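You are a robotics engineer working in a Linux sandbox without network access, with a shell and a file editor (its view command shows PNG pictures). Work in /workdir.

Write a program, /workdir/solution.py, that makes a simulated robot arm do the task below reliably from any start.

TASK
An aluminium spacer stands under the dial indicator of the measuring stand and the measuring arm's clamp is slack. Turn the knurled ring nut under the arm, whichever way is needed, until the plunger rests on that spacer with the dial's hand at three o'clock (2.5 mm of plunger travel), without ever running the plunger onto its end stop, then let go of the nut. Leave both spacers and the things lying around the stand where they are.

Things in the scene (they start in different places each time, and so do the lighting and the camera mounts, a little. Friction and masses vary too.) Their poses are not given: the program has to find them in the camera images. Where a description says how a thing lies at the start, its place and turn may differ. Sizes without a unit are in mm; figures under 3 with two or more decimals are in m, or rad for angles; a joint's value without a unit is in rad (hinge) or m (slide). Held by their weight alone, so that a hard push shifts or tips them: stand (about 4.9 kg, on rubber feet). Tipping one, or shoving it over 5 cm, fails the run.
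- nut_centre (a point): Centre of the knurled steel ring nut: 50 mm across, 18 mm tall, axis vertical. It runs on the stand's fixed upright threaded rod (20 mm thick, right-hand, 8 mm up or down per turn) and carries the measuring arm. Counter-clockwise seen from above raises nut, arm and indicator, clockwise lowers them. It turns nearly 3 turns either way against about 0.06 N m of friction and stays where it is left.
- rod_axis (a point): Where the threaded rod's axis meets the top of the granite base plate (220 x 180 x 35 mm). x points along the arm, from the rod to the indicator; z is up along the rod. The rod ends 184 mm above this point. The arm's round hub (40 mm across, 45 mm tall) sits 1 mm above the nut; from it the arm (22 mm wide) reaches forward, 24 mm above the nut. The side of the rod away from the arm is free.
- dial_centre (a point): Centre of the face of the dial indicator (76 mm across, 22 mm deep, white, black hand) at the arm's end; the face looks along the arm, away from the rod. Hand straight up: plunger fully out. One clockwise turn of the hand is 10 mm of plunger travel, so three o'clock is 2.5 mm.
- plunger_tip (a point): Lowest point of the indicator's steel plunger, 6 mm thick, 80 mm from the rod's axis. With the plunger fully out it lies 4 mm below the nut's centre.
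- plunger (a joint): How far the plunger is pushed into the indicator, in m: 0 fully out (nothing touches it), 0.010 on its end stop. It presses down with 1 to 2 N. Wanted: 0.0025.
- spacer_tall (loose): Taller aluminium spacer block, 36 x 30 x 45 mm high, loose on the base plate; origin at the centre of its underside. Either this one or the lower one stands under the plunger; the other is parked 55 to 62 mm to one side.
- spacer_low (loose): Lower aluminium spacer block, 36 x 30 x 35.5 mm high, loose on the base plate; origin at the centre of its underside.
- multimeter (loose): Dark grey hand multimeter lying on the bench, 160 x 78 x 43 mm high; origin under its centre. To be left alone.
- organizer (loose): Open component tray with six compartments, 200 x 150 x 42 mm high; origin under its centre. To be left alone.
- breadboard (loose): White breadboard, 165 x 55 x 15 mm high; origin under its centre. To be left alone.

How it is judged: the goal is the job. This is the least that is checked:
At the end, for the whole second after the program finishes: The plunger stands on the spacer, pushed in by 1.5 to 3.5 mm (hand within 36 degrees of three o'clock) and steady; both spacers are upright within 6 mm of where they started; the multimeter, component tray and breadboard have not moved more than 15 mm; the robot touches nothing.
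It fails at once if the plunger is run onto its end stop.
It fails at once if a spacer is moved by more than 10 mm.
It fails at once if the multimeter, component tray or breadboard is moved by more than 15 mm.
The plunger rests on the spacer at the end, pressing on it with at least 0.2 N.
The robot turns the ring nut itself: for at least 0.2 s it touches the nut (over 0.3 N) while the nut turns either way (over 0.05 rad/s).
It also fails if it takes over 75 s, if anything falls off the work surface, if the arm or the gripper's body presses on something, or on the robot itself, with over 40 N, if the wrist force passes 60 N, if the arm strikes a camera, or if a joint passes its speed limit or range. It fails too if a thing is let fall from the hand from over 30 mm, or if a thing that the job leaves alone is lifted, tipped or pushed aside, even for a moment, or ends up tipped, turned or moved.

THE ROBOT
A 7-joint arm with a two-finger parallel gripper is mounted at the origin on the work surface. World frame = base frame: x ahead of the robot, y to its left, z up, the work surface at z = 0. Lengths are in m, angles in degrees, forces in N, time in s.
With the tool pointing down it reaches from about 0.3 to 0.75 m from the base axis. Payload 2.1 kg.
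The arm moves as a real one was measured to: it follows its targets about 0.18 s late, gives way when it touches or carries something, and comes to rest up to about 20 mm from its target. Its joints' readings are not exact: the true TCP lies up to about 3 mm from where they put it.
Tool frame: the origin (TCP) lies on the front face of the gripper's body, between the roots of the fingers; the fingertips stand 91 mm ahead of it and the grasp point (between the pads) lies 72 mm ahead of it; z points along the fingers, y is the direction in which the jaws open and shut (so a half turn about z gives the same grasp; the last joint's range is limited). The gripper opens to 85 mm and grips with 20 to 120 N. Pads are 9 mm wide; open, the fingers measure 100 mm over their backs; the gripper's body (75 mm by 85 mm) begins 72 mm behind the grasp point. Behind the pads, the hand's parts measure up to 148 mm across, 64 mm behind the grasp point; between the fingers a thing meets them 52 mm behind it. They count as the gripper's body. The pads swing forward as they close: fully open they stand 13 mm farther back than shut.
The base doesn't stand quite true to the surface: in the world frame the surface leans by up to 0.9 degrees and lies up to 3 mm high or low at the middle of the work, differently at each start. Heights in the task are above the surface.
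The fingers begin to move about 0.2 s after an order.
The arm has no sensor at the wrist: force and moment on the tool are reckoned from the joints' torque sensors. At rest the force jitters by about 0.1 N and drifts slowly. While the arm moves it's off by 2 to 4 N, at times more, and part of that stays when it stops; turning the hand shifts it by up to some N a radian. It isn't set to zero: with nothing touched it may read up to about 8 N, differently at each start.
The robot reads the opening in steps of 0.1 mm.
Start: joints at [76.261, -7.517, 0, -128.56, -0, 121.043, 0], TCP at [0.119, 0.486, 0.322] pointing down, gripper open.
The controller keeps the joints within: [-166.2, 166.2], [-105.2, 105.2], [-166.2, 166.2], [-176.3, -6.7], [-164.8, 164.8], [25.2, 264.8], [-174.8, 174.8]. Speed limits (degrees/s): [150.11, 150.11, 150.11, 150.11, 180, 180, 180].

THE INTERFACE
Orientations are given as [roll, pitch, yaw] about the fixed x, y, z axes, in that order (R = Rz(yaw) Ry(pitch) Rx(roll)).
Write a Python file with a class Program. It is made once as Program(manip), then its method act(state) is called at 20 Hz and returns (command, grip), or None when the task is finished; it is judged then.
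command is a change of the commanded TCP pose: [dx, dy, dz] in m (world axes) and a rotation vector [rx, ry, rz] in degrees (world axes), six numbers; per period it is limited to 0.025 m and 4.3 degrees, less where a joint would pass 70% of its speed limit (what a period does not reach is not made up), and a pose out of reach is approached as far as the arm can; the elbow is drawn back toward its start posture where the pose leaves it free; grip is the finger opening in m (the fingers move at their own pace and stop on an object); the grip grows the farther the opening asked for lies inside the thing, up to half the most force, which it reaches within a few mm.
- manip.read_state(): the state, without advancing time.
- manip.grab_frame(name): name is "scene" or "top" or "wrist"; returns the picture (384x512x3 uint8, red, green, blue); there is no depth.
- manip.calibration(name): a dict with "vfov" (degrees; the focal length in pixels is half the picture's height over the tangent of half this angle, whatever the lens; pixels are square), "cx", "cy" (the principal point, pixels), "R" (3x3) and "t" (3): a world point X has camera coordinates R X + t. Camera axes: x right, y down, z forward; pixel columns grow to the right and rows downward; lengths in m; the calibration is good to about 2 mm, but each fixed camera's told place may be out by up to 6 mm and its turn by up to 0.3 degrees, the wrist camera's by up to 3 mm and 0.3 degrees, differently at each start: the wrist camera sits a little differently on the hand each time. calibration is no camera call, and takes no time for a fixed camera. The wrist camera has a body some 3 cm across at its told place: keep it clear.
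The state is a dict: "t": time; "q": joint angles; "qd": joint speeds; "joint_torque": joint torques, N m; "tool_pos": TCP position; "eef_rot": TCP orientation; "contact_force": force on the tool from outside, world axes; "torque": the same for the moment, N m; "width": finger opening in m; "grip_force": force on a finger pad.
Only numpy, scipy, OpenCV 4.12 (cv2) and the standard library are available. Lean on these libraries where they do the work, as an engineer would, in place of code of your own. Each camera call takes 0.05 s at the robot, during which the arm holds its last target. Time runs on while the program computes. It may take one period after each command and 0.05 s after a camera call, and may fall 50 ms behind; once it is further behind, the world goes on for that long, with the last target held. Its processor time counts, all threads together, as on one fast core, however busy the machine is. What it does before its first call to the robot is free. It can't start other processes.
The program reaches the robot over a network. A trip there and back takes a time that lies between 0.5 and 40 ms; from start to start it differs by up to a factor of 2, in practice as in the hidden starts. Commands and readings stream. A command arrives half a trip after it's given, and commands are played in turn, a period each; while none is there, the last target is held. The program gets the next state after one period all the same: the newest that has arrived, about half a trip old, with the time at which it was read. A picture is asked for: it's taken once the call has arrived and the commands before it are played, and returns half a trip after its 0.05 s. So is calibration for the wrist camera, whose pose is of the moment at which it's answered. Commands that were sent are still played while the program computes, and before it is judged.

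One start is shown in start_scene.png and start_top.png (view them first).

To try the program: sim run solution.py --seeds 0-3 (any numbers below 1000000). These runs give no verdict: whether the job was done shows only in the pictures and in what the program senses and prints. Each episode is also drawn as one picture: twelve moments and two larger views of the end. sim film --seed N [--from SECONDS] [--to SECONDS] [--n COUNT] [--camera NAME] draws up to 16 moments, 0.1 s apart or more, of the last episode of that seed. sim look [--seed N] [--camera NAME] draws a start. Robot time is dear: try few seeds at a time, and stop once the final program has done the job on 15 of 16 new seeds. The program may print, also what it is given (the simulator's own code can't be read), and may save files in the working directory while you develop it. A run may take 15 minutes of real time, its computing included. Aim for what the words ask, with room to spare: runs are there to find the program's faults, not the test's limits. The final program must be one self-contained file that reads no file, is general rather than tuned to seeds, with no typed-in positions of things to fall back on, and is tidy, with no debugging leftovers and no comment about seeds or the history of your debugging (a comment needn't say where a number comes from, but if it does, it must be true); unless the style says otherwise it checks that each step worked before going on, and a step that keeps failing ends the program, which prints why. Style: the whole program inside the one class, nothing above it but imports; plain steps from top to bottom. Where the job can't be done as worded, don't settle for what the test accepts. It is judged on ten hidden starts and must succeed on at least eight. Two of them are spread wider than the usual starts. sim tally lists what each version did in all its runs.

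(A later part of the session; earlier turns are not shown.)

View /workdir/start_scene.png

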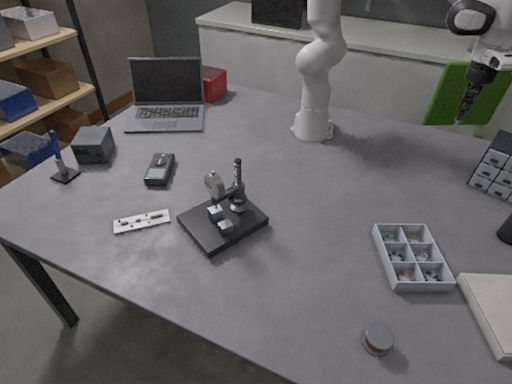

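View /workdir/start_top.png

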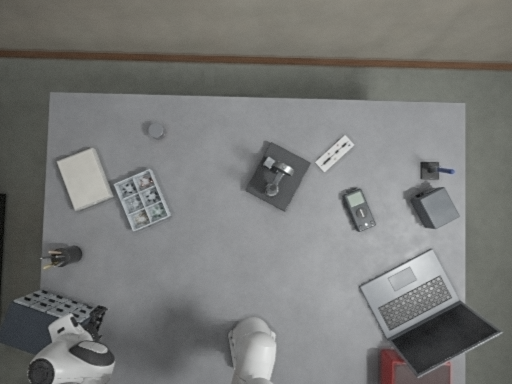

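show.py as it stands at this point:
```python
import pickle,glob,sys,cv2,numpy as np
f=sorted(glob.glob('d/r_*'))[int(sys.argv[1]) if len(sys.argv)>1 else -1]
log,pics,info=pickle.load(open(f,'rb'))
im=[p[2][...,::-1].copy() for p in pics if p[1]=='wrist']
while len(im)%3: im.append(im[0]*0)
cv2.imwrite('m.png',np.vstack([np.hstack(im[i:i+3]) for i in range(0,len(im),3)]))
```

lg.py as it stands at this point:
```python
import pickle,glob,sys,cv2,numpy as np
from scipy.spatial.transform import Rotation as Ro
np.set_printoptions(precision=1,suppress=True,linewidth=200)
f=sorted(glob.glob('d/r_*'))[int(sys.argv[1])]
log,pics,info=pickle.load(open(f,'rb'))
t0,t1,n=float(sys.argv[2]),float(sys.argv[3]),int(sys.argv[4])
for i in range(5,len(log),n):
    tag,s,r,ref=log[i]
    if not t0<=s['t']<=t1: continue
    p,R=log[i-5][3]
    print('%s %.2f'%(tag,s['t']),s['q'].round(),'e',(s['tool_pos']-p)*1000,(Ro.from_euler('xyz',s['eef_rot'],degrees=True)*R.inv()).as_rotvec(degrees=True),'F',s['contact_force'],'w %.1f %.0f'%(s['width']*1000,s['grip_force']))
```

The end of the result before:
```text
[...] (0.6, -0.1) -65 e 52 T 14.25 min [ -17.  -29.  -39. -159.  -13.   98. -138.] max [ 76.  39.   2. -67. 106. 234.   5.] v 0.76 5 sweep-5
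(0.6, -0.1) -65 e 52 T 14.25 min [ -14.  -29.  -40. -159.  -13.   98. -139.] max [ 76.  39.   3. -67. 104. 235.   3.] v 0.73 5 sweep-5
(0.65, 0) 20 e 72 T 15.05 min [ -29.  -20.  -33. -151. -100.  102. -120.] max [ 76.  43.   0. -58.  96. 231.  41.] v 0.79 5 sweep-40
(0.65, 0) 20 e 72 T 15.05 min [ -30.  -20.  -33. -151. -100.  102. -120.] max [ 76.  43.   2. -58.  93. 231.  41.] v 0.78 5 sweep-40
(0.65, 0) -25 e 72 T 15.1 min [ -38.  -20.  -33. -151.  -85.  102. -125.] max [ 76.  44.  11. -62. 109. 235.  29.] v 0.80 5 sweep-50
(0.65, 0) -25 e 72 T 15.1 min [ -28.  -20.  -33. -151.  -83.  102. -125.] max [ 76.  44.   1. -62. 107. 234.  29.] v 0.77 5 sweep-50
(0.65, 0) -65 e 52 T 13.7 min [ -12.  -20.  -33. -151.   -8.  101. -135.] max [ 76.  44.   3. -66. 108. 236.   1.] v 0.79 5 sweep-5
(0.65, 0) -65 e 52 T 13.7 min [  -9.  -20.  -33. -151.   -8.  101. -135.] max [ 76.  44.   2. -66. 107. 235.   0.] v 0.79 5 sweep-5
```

```bash
cd /workdir; sim run p2.py --seeds 4; sim run p2.py --seeds 7;sim run p2.py --seeds 1; cat > show.py <<'E'
import pickle,glob,sys,cv2,numpy as np
im=[]
for k in sys.argv[1:]:
    log,pics,info=pickle.load(open(sorted(glob.glob('d/r_*'))[int(k)],'rb'))
    im+=[p[2][...,::-1].copy() for p in pics if p[1]=='wrist']
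while len(im)%4: im.append(im[0]*0)
cv2.imwrite('m.png',np.vstack([np.hstack(im[i:i+4]) for i in range(0,len(im),4)]))
E
python3 show.py -3 -2 -1; python3 lg.py -3 0 30 5
```

View /workdir/m.png

```text
seed 4: ran (17.05 s, 0.12 s of it while the program computed)
  peaks (forces smoothed over 0.04 s; joint_speed as a share of its limit): {'wrist_N': 1.15, 'joint_speed': 0.72}
  printed:
    1.6468194 [ 0.63427639 -0.03321005  0.035     ] -32.0
seed 4 drawn, picture: /workdir/pics/film_3_4.png
1 run
seed 7: ran (15.77 s)
  peaks (forces smoothed over 0.04 s; joint_speed as a share of its limit): {'wrist_N': 2.29, 'joint_speed': 0.72}
  printed:
    1.6540295 [0.56388    0.01182329 0.035     ] -56.0
seed 7 drawn, picture: /workdir/pics/film_4_7.png
1 run
seed 1: ran (17.02 s, 0.08 s of it while the program computed)
  peaks (forces smoothed over 0.04 s; joint_speed as a share of its limit): {'wrist_N': 5.25, 'joint_speed': 0.72}
  printed:
    0.98973894 [0.49938516 0.11713709 0.035     ] 8.0
seed 1 drawn, picture: /workdir/pics/film_5_1.png
1 run
over 0.50 [  76.   -7.   -0. -129.   -0.  121.    0.] e [-0.3  0.3 -0.1] [-0.3  0.1 -0. ] F [-3.3 -0.7 -0.4] w 85.0 0
over 0.75 [  76.   -8.   -1. -129.    0.  121.   -1.] e [-2.7  7.6 -4.3] [-0.5  0.3 -0.8] F [-3.2  1.6 -1.1] w 85.0 0
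over 1.00 [  73.  -11.   -4. -132.   -1.  121.   -6.] e [ 3.1 10.5 -5.4] [-0.2  0.3 -0.8] F [-2.4  2.5 -0.5] w 85.0 0
over 1.25 [  70.  -16.   -8. -136.   -2.  120.  -14.] e [ 8.   4.3 -0.3] [ 0.   0.  -0.6] F [-2.2  0.9 -0.1] w 85.0 0
over 1.50 [  64.  -22.  -13. -139.   -5.  117.  -24.] e [ 6.3 -3.2  3.1] [ 0.2 -0.1 -0.3] F [-2.3 -0.1 -1.1] w 85.0 0
over 1.75 [  58.  -24.  -19. -139.   -8.  116.  -36.] e [ 0.1 -7.3  0.3] [ 0.6 -0.1 -0.1] F [-1.7 -1.  -0.2] w 85.0 0
over 2.00 [  53.  -24.  -25. -136.   -9.  115.  -49.] e [-11.6  -8.7  -1.6] [ 1.6 -0.3  0.2] F [-1.6 -0.3 -0.8] w 85.0 0
over 2.25 [  48.  -18.  -30. -129.   -9.  114.  -62.] e [-14.3  -8.4   3.1] [ 1.1 -1.1  0.3] F [-2.5  1.1 -1.2] w 85.0 0
over 2.50 [  42.   -8.  -34. -118.   -4.  112.  -74.] e [-10.4  -3.6   2.4] [ 0.2 -0.8  0.1] F [-2.   0.3 -1.3] w 85.0 0
over 2.75 [  36.    4.  -34. -105.    2.  109.  -85.] e [-3.4  1.4 -0.4] [-0.6 -0.1 -0.1] F [-2.3  0.5 -0.5] w 85.0 0
over 3.00 [ 29.  13. -33. -95.   6. 105. -92.] e [ 2.2  2.  -2.7] [-1.3  0.4 -0.2] F [-2.  -0.8 -0.8] w 85.0 0
over 3.25 [ 24.  17. -30. -89.   7. 103. -94.] e [ 5.3  2.1 -3.5] [-1.4  0.6 -0.1] F [-1.7 -0.2 -1.2] w 85.0 0
over 3.50 [ 21.  17. -28. -88.   7. 103. -94.] e [ 7.8  2.2 -2.4] [-0.8  0.5  0.1] F [-0.7 -0.4 -0.2] w 85.0 0
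dial 3.83 [ 18.  17. -25. -88.   7. 103. -94.] e [ 8.4  2.  -2.6] [0.1 0.4 0.2] F [-1.  -0.1  0.1] w 85.0 0
dial 4.08 [ 16.  17. -23. -88.   6. 103. -97.] e [0.8 3.  1.2] [0.9 0.7 0.8] F [-2.6 -0.1 -0.2] w 85.0 0
dial 4.33 [  12.   21.  -20.  -84.    3.  105. -109.] e [-14.4   2.9  10.1] [ 1.4  0.5 -0.2] F [-2.  -0.6  0.4] w 85.0 0
dial 4.58 [   8.   31.  -17.  -74.   -1.  107. -122.] e [-12.1   2.3   1.8] [ 1.   0.6 -1.4] F [-1.   0.3  0. ] w 85.0 0
dial 4.83 [   6.   38.  -16.  -66.   -3.  107. -126.] e [  3.2   0.1 -11.3] [-0.   0.3 -0.6] F [-0.3 -0.8  0.5] w 85.0 0
back 5.08 [   5.   39.  -15.  -63.   -3.  107. -127.] e [10.7 -0.5 -4.2] [-0.6 -0.7  0.6] F [-0.6  0.4 -1.3] w 85.0 0
back 5.42 [   5.   39.  -14.  -63.   -4.  106. -127.] e [11.4 -1.5 -0.1] [-0.6 -0.8  0.8] F [-0.3  0.1 -1.2] w 85.0 0
back 5.67 [   5.   37.  -14.  -66.   -4.  107. -124.] e [11.7 -4.4  2.1] [-0.4  0.4  1.4] F [ 0.7 -0.8 -0.2] w 85.0 0
back 5.92 [   6.   30.  -14.  -77.   -4.  113. -112.] e [13.1 -5.3  4.2] [-0.2  0.4  0.9] F [-0.7 -1.9 -0.4] w 85.0 0
back 6.17 [  8.  21. -14. -91.  -4. 121. -96.] e [10.3  0.4  4.1] [-0.2  0.4  0.6] F [ 0.2 -0.7 -1.1] w 85.0 0
back 6.42 [   9.   12.  -14. -105.   -5.  130.  -77.] e [3.7 1.6 2.4] [-0.3  0.6  0.3] F [-1.6 -0.2 -0.7] w 85.0 0
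back 6.67 [  10.    3.  -14. -118.   -6.  137.  -58.] e [-2.6 -1.7  0. ] [-0.4  0.7  0.1] F [-0.2  0.1 -2. ] w 85.0 0
back 6.92 [   9.   -4.  -13. -128.   -6.  144.  -41.] e [-5.8  0.9 -1.5] [-0.2  0.6  0.3] F [-2.1  0.6 -1.3] w 85.0 0
back 7.17 [   8.   -9.  -11. -134.   -6.  148.  -29.] e [-6.5  1.7 -1.4] [-0.7  0.4  0.4] F [-0.9  1.5 -1.8] w 85.0 0
down 7.42 [   6.  -12.   -9. -138.   -6.  150.  -23.] e [-6.5 -0.  -0.7] [-1.   0.2  0.4] F [-1.9  2.6 -2.4] w 85.0 0
down 7.67 [   5.  -13.   -8. -139.   -4.  152.  -21.] e [-5.6 -0.3  0.7] [-0.2 -0.4 -0.4] F [-2.5  2.2 -3. ] w 85.0 0
down 7.92 [   4.  -12.   -8. -143.   -4.  161.  -18.] e [-5.   0.3  7.3] [ 0.3 -1.  -0.4] F [-2.7  3.9  0.1] w 85.0 0
down 8.18 [   2.   -7.   -6. -150.   -3.  179.  -13.] e [-4.   1.4  5.5] [ 0.2 -0.8  0.1] F [-1.9  3.  -1.1] w 85.0 0
down 8.43 [   1.    4.   -4. -154.   -2.  201.   -7.] e [-4.3  1.7  1.9] [ 0.  -0.1  0.4] F [-3.   3.9 -2. ] w 85.0 0
down 8.68 [  -1.   15.   -3. -155.   -1.  218.   -2.] e [-5.4  1.  -2.1] [-0.1  0.7  0.4] F [-1.1  2.9 -2.3] w 85.0 0
down 8.93 [  -1.   22.   -2. -154.   -1.  226.    1.] e [-7.2  0.4 -7.4] [-0.1  1.3  0.2] F [-3.   2.5 -1.7] w 85.0 0
down 9.18 [  -1.   22.   -2. -153.   -1.  227.    1.] e [ 0.1  0.  -4.7] [ 0.2  0.4 -0.1] F [-3.1  3.8 -2.4] w 85.0 0
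down 9.43 [  -1.   22.   -2. -152.   -1.  227.    1.] e [ 3.3 -0.  -2.1] [ 0.2 -0.  -0.1] F [-3.4  3.5 -2.7] w 85.0 0
down 9.68 [  -1.   22.   -2. -152.   -1.  227.    1.] e [ 3.4 -0.  -1.6] [ 0.2 -0.2 -0.1] F [-2.8  3.2 -2.6] w 85.0 0
sweep-52 10.02 [  -1.   22.   -2. -152.   -1.  227.    1.] e [ 3.5 -0.1 -1.5] [ 0.2 -0.2 -0.2] F [-3.   3.1 -3. ] w 85.0 0
sweep-52 10.27 [   0.   22.   -1. -152.    6.  227.    1.] e [ 2.4 -6.6 -1.4] [ 1.  -0.3 -1.9] F [-2.3  3.5 -2.4] w 85.0 0
sweep-52 10.52 [  11.   22.   -1. -151.   28.  227.   -3.] e [-4.  -4.5  3.9] [ 0.4 -1.  -1.8] F [-2.   3.3 -3. ] w 85.0 0
sweep-52 10.77 [  24.   24.   -2. -143.   59.  224.  -13.] e [-11.9   3.7  10.7] [-0.1 -0.7  0.2] F [-2.5  3.3 -3.5] w 85.0 0
sweep-52 11.02 [  30.   31.   -3. -126.   87.  224.  -29.] e [-11.6   4.9   7.9] [0.5 0.3 2. ] F [-1.4  4.1 -2.1] w 85.0 0
sweep-52 11.27 [  29.   39.   -3. -110.  102.  230.  -40.] e [2.  1.8 3.6] [ 0.1 -0.3  2.4] F [-0.8  5.7 -1.9] w 85.0 0
sweep-52 11.52 [  27.   44.   -1. -103.  105.  233.  -42.] e [ 9.8 -1.9 -6.7] [-0.6 -0.7  0.7] F [ 0.2  5.6 -2.1] w 85.0 0
sweep-52 11.77 [  26.   45.    0. -102.  106.  235.  -42.] e [ 8.4 -2.4 -9.2] [-0.7 -0.5 -0.5] F [ 2.   5.1 -2.8] w 85.0 0
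sweep-52 12.02 [  26.   44.    1. -102.  106.  235.  -42.] e [ 6.5  0.4 -8.6] [-0.7 -0.4 -0.8] F [ 2.1  4.3 -3.2] w 85.0 0
sweep28 12.27 [  25.   44.    2. -102.  106.  236.  -43.] e [ 7.1  2.  -4.3] [-0.3 -0.4 -0.6] F [ 1.4  5.1 -4.3] w 85.0 0
sweep28 12.61 [  25.   43.    2. -102.  106.  236.  -43.] e [5.5 1.  0.8] [-0.1 -0.3 -0.6] F [ 1.8  6.2 -3.3] w 85.0 0
sweep28 12.86 [  25.   41.    2. -107.  103.  234.  -43.] e [3.5 0.8 1. ] [-0.8  1.  -0.8] F [ 1.   5.2 -3. ] w 85.0 0
sweep28 13.11 [  25.   36.    1. -118.   91.  228.  -35.] e [12.  -0.1  2.9] [-1.1  0.1 -0. ] F [-0.5  5.9 -3.2] w 85.0 0
sweep28 13.36 [  25.   30.   -3. -134.   65.  224.  -18.] e [14.3  0.8  3.9] [-1.3 -1.3  0.7] F [ 0.2  6.1 -2.2] w 85.0 0
sweep28 13.61 [  16.   24.   -3. -148.   34.  224.   -5.] e [ 2.2 -0.4 -4.3] [-0.1  0.6  0.4] F [ 0.   5.4 -2.4] w 85.0 0
sweep28 13.86 [   1.   20.   -4. -154.    1.  225.    2.] e [-7.9 -3.7 -3.1] [ 0.3  2.  -0.5] F [-1.2  4.1 -3.3] w 85.0 0
sweep28 14.11 [ -12.   20.   -4. -154.  -28.  225.    6.] e [-19.5  -0.3   1.5] [ 0.1  2.  -0.7] F [-1.7  3.5 -3.7] w 85.0 0
sweep28 14.36 [ -23.   21.   -2. -148.  -51.  225.   11.] e [-22.3   1.7  11.4] [-0.2  0.4 -1. ] F [-3.8  3.2 -3. ] w 85.0 0
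sweep28 14.61 [ -30.   26.    1. -139.  -65.  224.   17.] e [-11.6   2.5   7.3] [-0.3  0.  -0.9] F [-3.2  1.6 -1.5] w 85.0 0
sweep28 14.86 [ -34.   30.    4. -133.  -71.  223.   19.] e [ 0.9  1.4 -0.9] [ 0.  -0.3 -0.4] F [-3.5  2.  -2.2] w 85.0 0
sweep28 15.11 [ -36.   31.    7. -132.  -73.  222.   20.] e [ 5.7  2.3 -4. ] [ 0.3 -0.4  0.4] F [-3.1 -0.1 -2.6] w 85.0 0
sweep28 15.36 [ -38.   31.    9. -132.  -73.  221.   20.] e [ 5.3  1.1 -3. ] [ 0.4 -0.3  0.4] F [-2.7  0.8 -3. ] w 85.0 0
sweep28 15.61 [ -40.   31.   10. -132.  -74.  221.   20.] e [ 5.3 -0.8 -1.9] [ 0.4 -0.3  0.2] F [-2.6  1.7 -2.8] w 85.0 0
```

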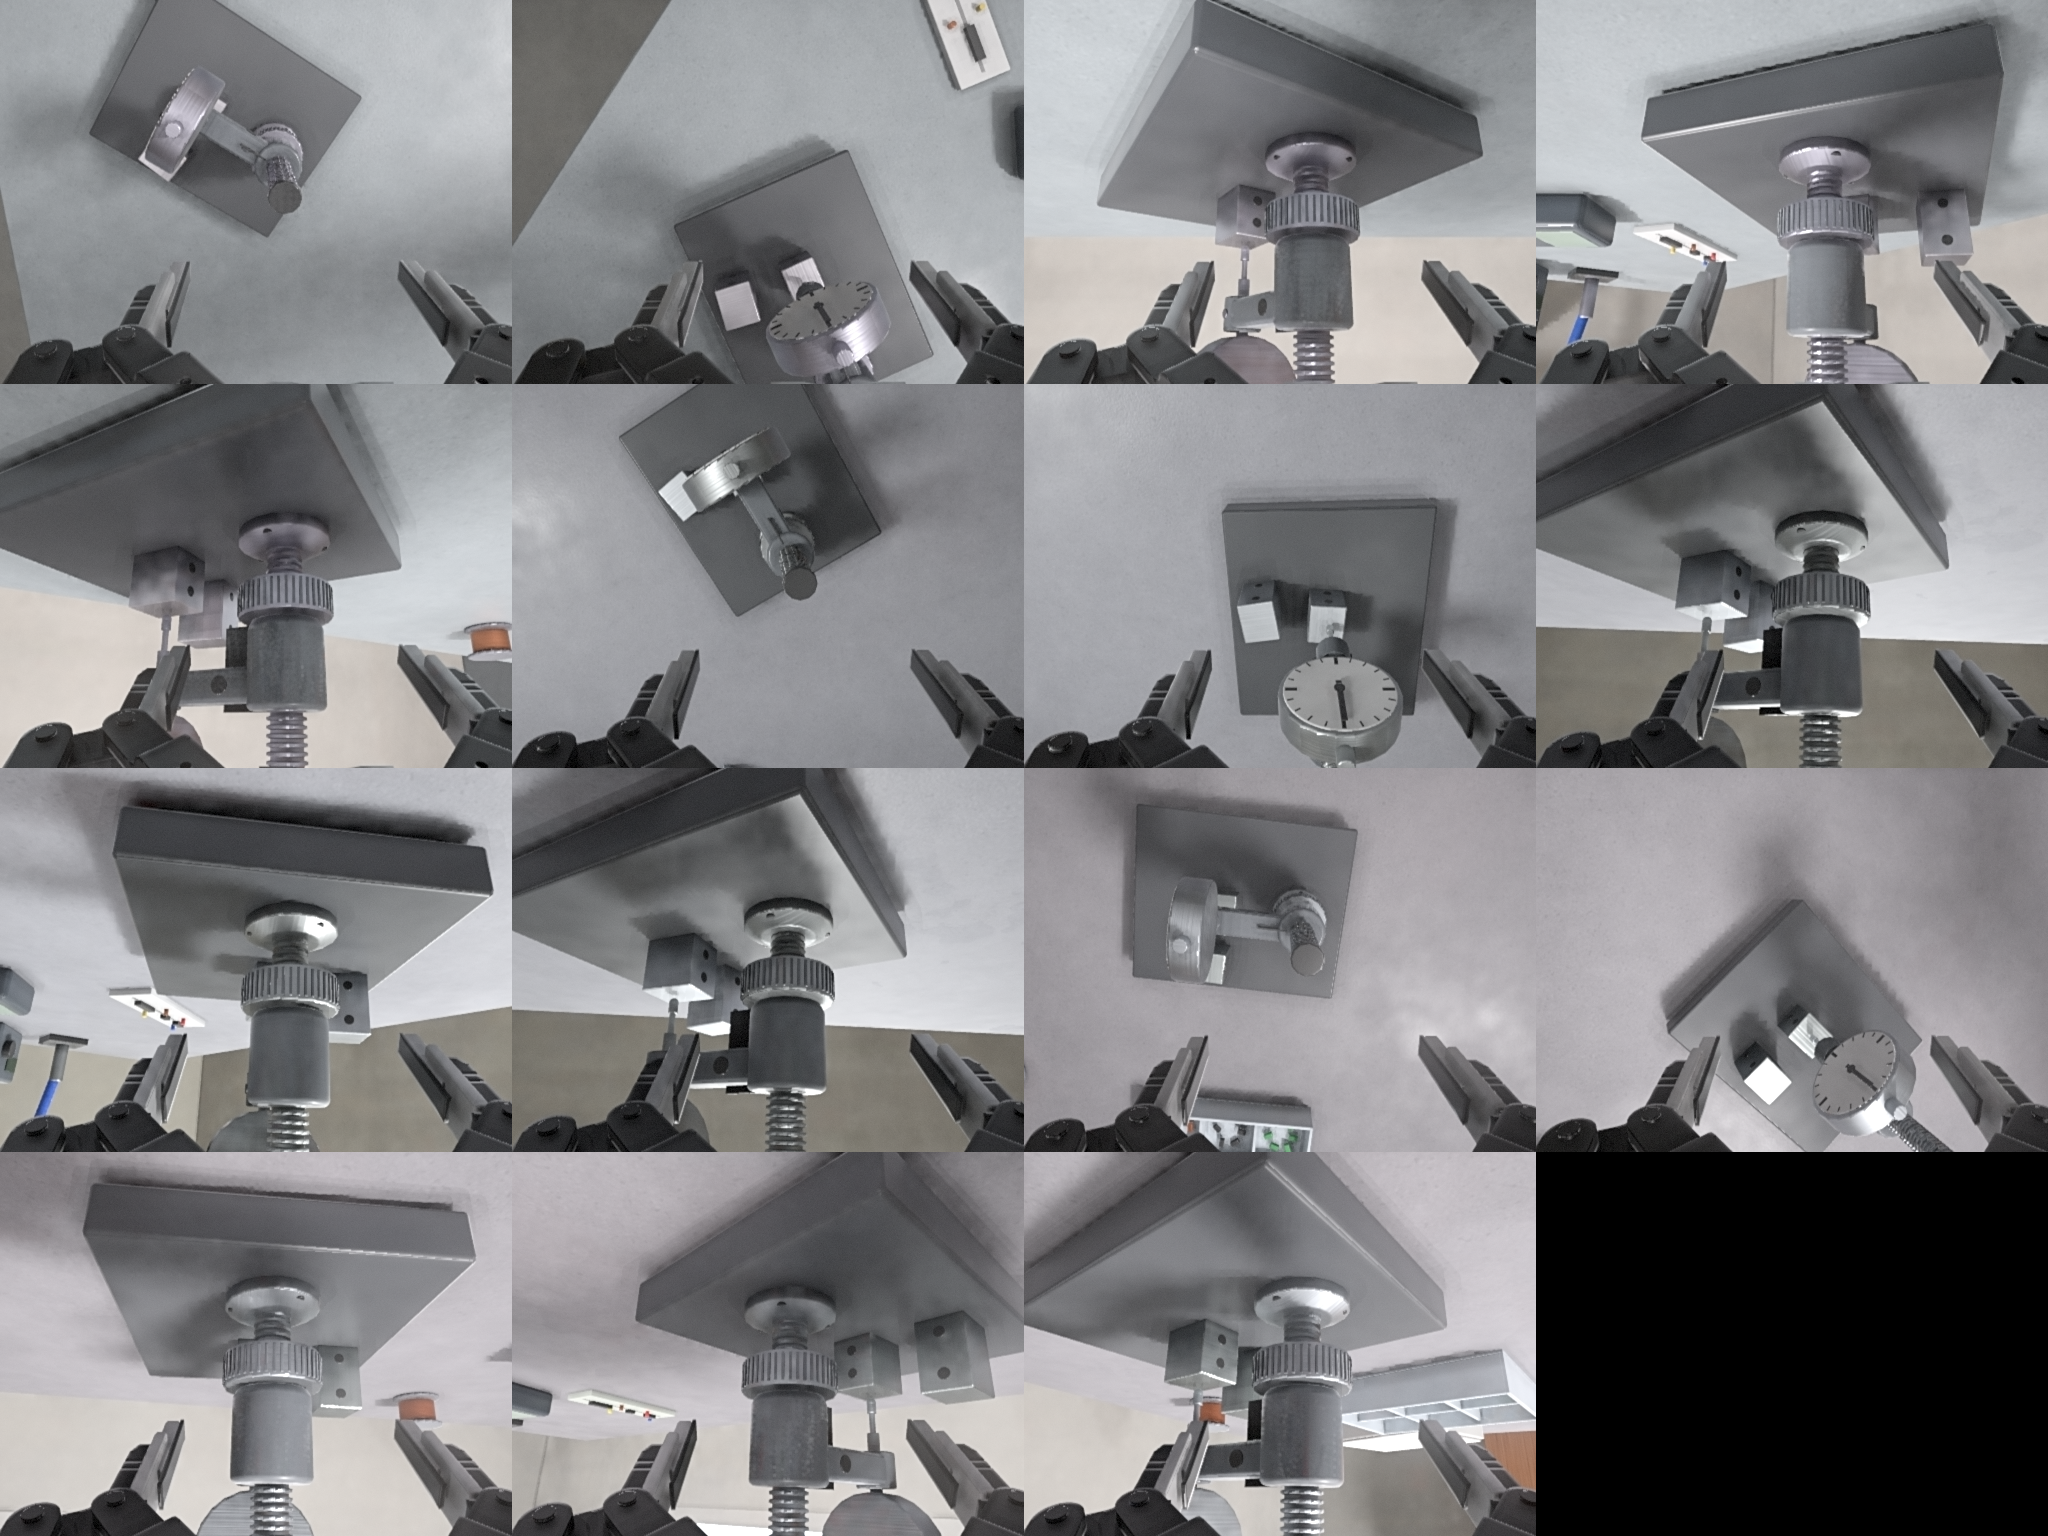

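```bash
cd /workdir; python3 -c "
import pickle,glob,cv2,numpy as np
F=sorted(glob.glob('d/r_*'));P=[pickle.load(open(f,'rb'))[1] for f in F[1:4]]
z=lambda a:cv2.resize(a[...,::-1],None,fx=3,fy=3,interpolation=cv2.INTER_CUBIC)
r1=np.hstack([z(p[6][2][110:350,130:350]) for p in P])
r2=np.hstack([z(p[3][2][224:384,200:420]) for p in P])
cv2.imwrite('m.png',np.vstack([r1,r2]))"
```

View /workdir/m.png

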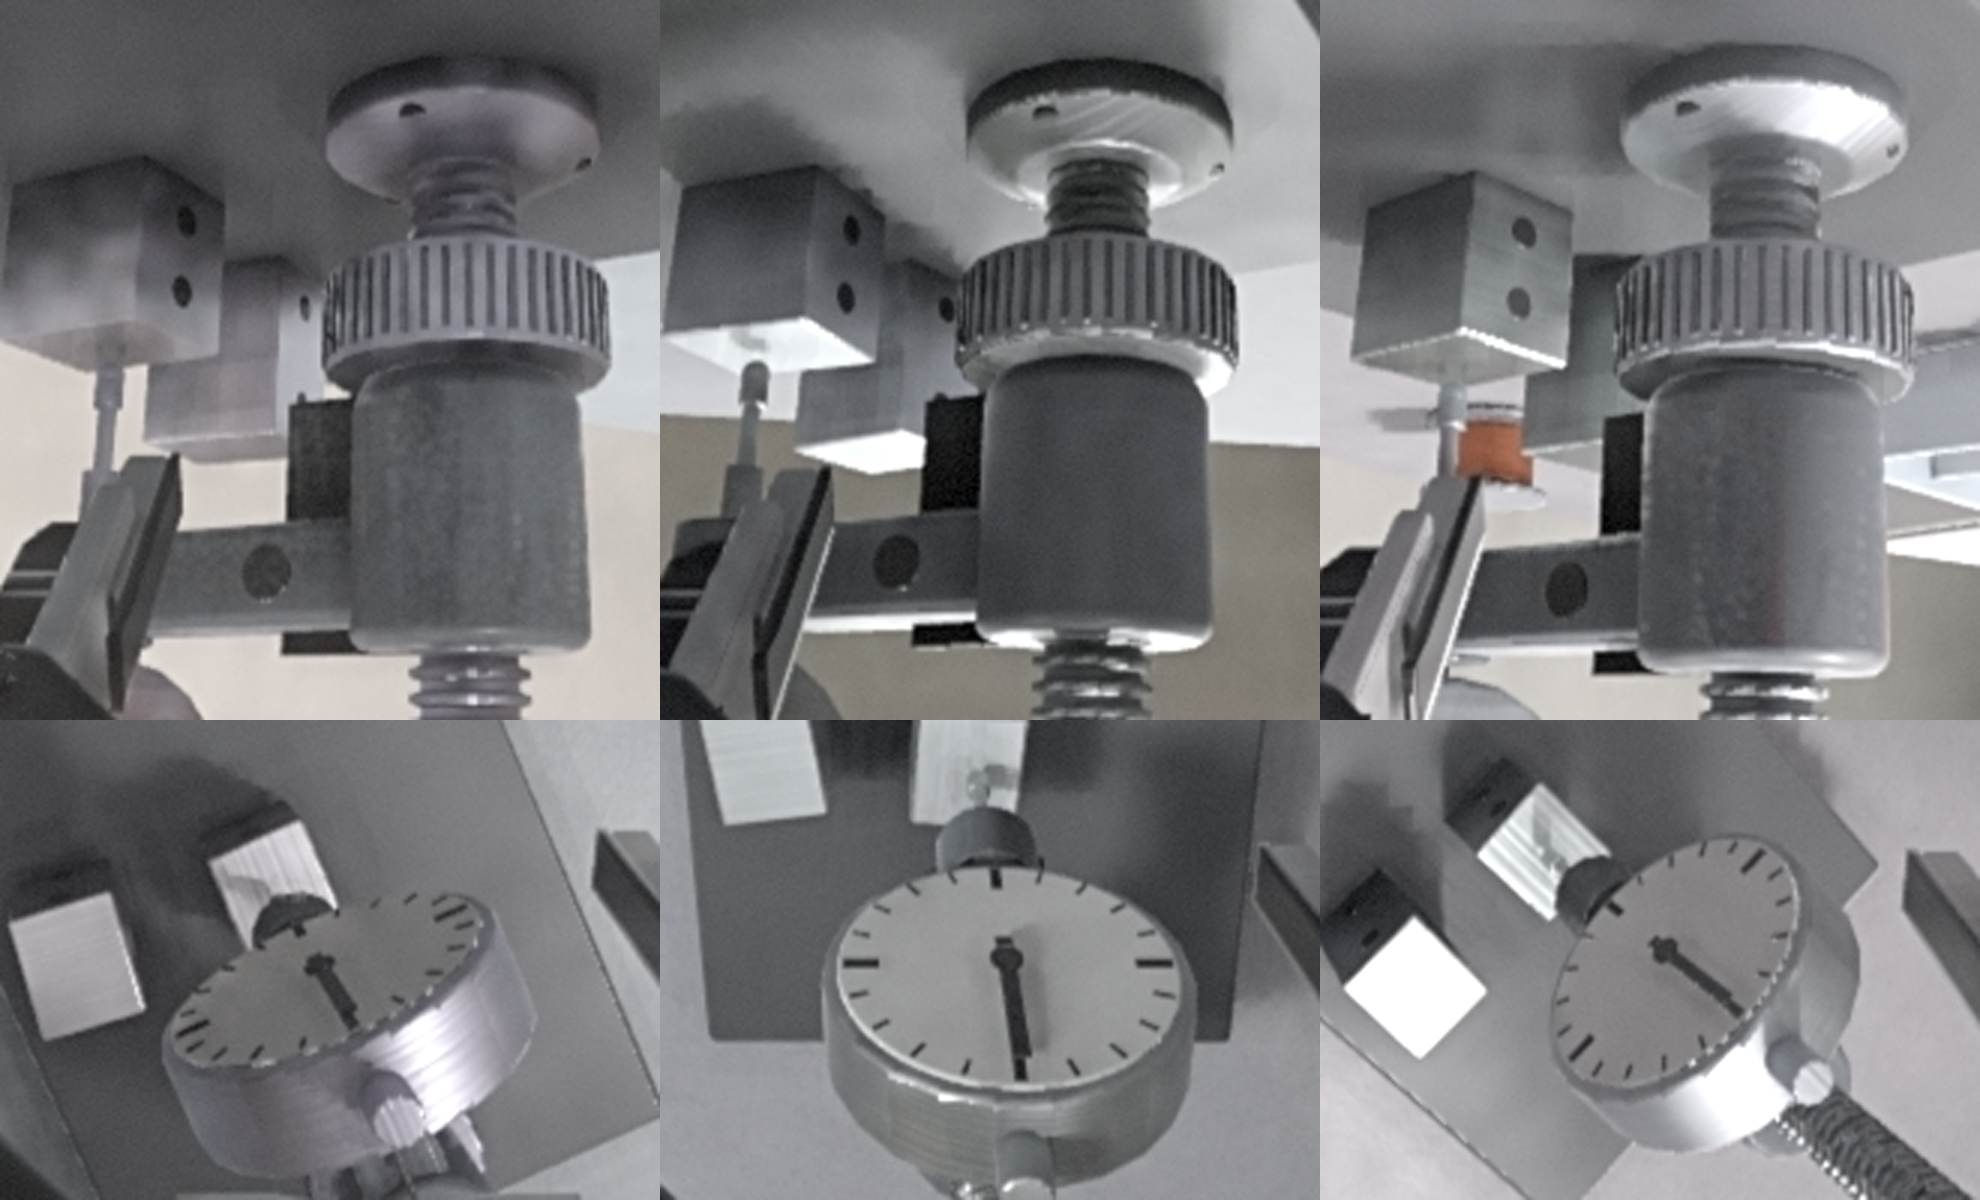

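```bash
cd /workdir; cat > nutp.py <<'E'
import pickle,glob,cv2,numpy as np,time
from scipy import ndimage,optimize
np.set_printoptions(precision=1,suppress=True,linewidth=200)
def project(c,X):
    P=X@c['R'].T+c['t'];f=192/np.tan(np.radians(c['vfov'])/2)
    return P[...,:2]/P[...,2:]*f+[c['cx'],c['cy']]
def sample(g,c,X):
    uv=project(c,X).astype(np.float32);return cv2.remap(g,uv,None,cv2.INTER_CUBIC,borderMode=cv2.BORDER_REPLICATE)
def unwrap(g,c,p,r,th,zs):
    e=-c['R'].T@c['t']-p;a=np.arctan2(e[1],e[0])+th
    return sample(g,c,p+np.stack(np.broadcast_arrays(r*np.cos(a),r*np.sin(a),zs[:,None]),-1))
if __name__=='__main__':
  out=[]
  for f in sorted(glob.glob('d/r_*'))[1:4]:
    log,pics,(rod,a)=pickle.load(open(f,'rb'));row=[]
    for tag,n,im,c,st in pics[4:7]:
        g=np.log(cv2.cvtColor(im,cv2.COLOR_RGB2GRAY).astype(np.float32)+8)
        p=rod+[0,0,.043];eye=-c['R'].T@c['t'];los=(p-eye)/np.linalg.norm(p-eye);side=np.cross([0,0,1],los);side/=np.linalg.norm(side)
        th=np.radians(np.arange(-66,66.1,1));zs=np.arange(-.02,.02,.001)
        res=[]
        for N in (40,44,48,50):
          best=(0,)
          for l in np.arange(-.015,.015,.0005):
            for d in np.arange(-.016,.0161,.002):
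                q=p+l*side+d*los;U=unwrap(g,c,q,.025,th,zs);U=np.tanh((U-cv2.blur(U,(9,1)))/.15)
                s=abs(np.convolve(U@np.exp(1j*N*th),np.ones(14),'same'))/14/len(th);k=s.argmax()
                if s[k]>best[0]:best=(s[k],q+[0,0,zs[k]])
          res.append(best)
        b=max(res,key=lambda x:x[0]);print([round(r[0],2) for r in res],b[1]*1000,(b[1]-rod)*1000)
        row.append(unwrap(cv2.cvtColor(im,cv2.COLOR_RGB2GRAY),c,b[1],.025,np.radians(np.arange(-90,90,.5)),np.arange(.02,-.06,-.0002)))
    out.append(np.hstack(row))
  cv2.imwrite('m.png',np.vstack(out))
E
python3 nutp.py
```

View /workdir/m.png

```text
[np.float64(0.24), np.float64(0.5), np.float64(0.41), np.float64(0.36)] [641.8 -30.1  77.5] [ 7.6  3.1 42.5]
[np.float64(0.22), np.float64(0.4), np.float64(0.35), np.float64(0.29)] [645.3 -31.7  78.2] [11.   1.5 43.2]
[np.float64(0.33), np.float64(0.5), np.float64(0.42), np.float64(0.36)] [640.2 -31.8  77.2] [ 5.9  1.4 42.2]
[np.float64(0.39), np.float64(0.47), np.float64(0.42), np.float64(0.35)] [567.6  13.2  77.8] [ 3.7  1.3 42.8]
[np.float64(0.39), np.float64(0.46), np.float64(0.4), np.float64(0.33)] [572.   14.2  78.8] [ 8.1  2.4 43.8]
[np.float64(0.37), np.float64(0.47), np.float64(0.42), np.float64(0.37)] [567.5  13.3  78.7] [ 3.6  1.5 43.7]
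[np.float64(0.27), np.float64(0.3), np.float64(0.28), np.float64(0.24)] [502.7 112.9  77.4] [ 3.3 -4.2 42.4]
[np.float64(0.32), np.float64(0.46), np.float64(0.4), np.float64(0.34)] [503.6 113.1  79.3] [ 4.2 -4.  44.3]
[np.float64(0.38), np.float64(0.43), np.float64(0.39), np.float64(0.18)] [502.2 111.5  77.2] [ 2.8 -5.7 42.2]
```

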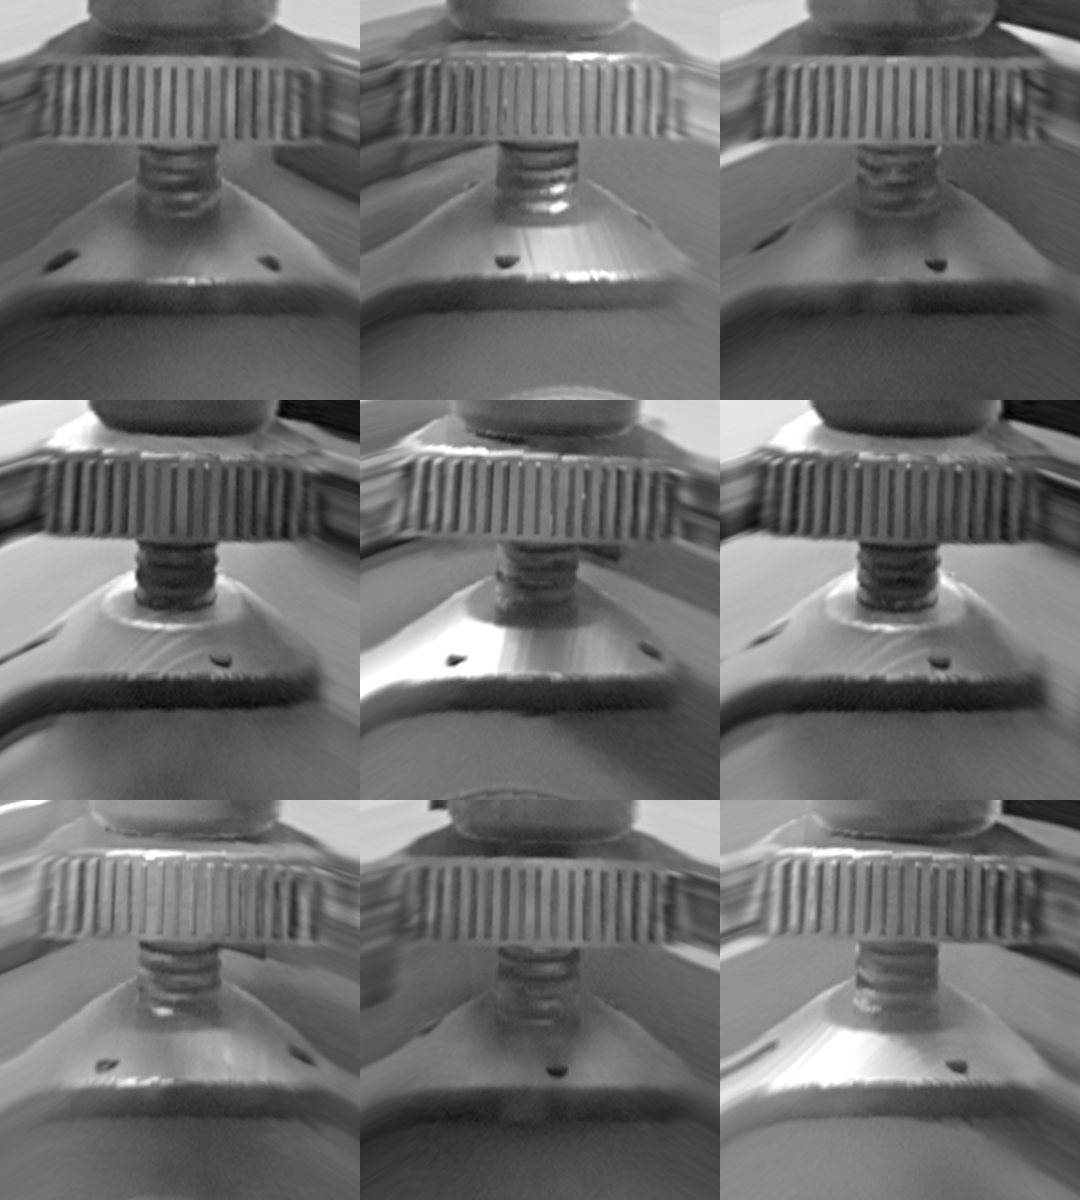

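```bash
cd /workdir; sed -i 's/for N in (40,44,48,50)/for N in (42,44,45,46)/' nutp.py; python3 nutp.py; cat > t.py <<'E'
from nutp import *
log,pics,(rod,a)=pickle.load(open(sorted(glob.glob('d/r_*'))[2],'rb'))
tag,n,im,c,st=pics[3];ex=np.array([np.cos(a),np.sin(a),0]);ey=np.cross([0,0,1],ex)
p=np.array([.5697,.0137,.078])+.091*ex+[0,0,.096]
u,v=np.meshgrid(np.arange(-.05,.05,.0001),np.arange(.05,-.05,-.0001))
w=sample(im,c,p+u[...,None]*ey+v[...,None]*[0,0,1])
for k in range(0,1000,100):w[k,::4]=255,0,0;w[::4,k]=255,0,0
cv2.imwrite('m.png',w[...,::-1])
E
python3 t.py
```

View /workdir/m.png

```text
[np.float64(0.48), np.float64(0.5), np.float64(0.48), np.float64(0.47)] [641.8 -30.1  77.5] [ 7.6  3.1 42.5]
[np.float64(0.38), np.float64(0.4), np.float64(0.4), np.float64(0.39)] [645.3 -31.7  78.2] [11.   1.5 43.2]
[np.float64(0.48), np.float64(0.5), np.float64(0.49), np.float64(0.47)] [640.2 -31.8  77.2] [ 5.9  1.4 42.2]
[np.float64(0.47), np.float64(0.47), np.float64(0.47), np.float64(0.46)] [567.6  13.2  77.8] [ 3.7  1.3 42.8]
[np.float64(0.45), np.float64(0.46), np.float64(0.45), np.float64(0.43)] [572.   14.2  78.8] [ 8.1  2.4 43.8]
[np.float64(0.47), np.float64(0.47), np.float64(0.47), np.float64(0.46)] [565.7  12.6  79.4] [ 1.8  0.7 44.4]
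[np.float64(0.29), np.float64(0.3), np.float64(0.29), np.float64(0.29)] [502.7 112.9  77.4] [ 3.3 -4.2 42.4]
[np.float64(0.44), np.float64(0.46), np.float64(0.45), np.float64(0.45)] [503.6 113.1  79.3] [ 4.2 -4.  44.3]
[np.float64(0.41), np.float64(0.43), np.float64(0.43), np.float64(0.43)] [502.2 111.5  77.2] [ 2.8 -5.7 42.2]
```

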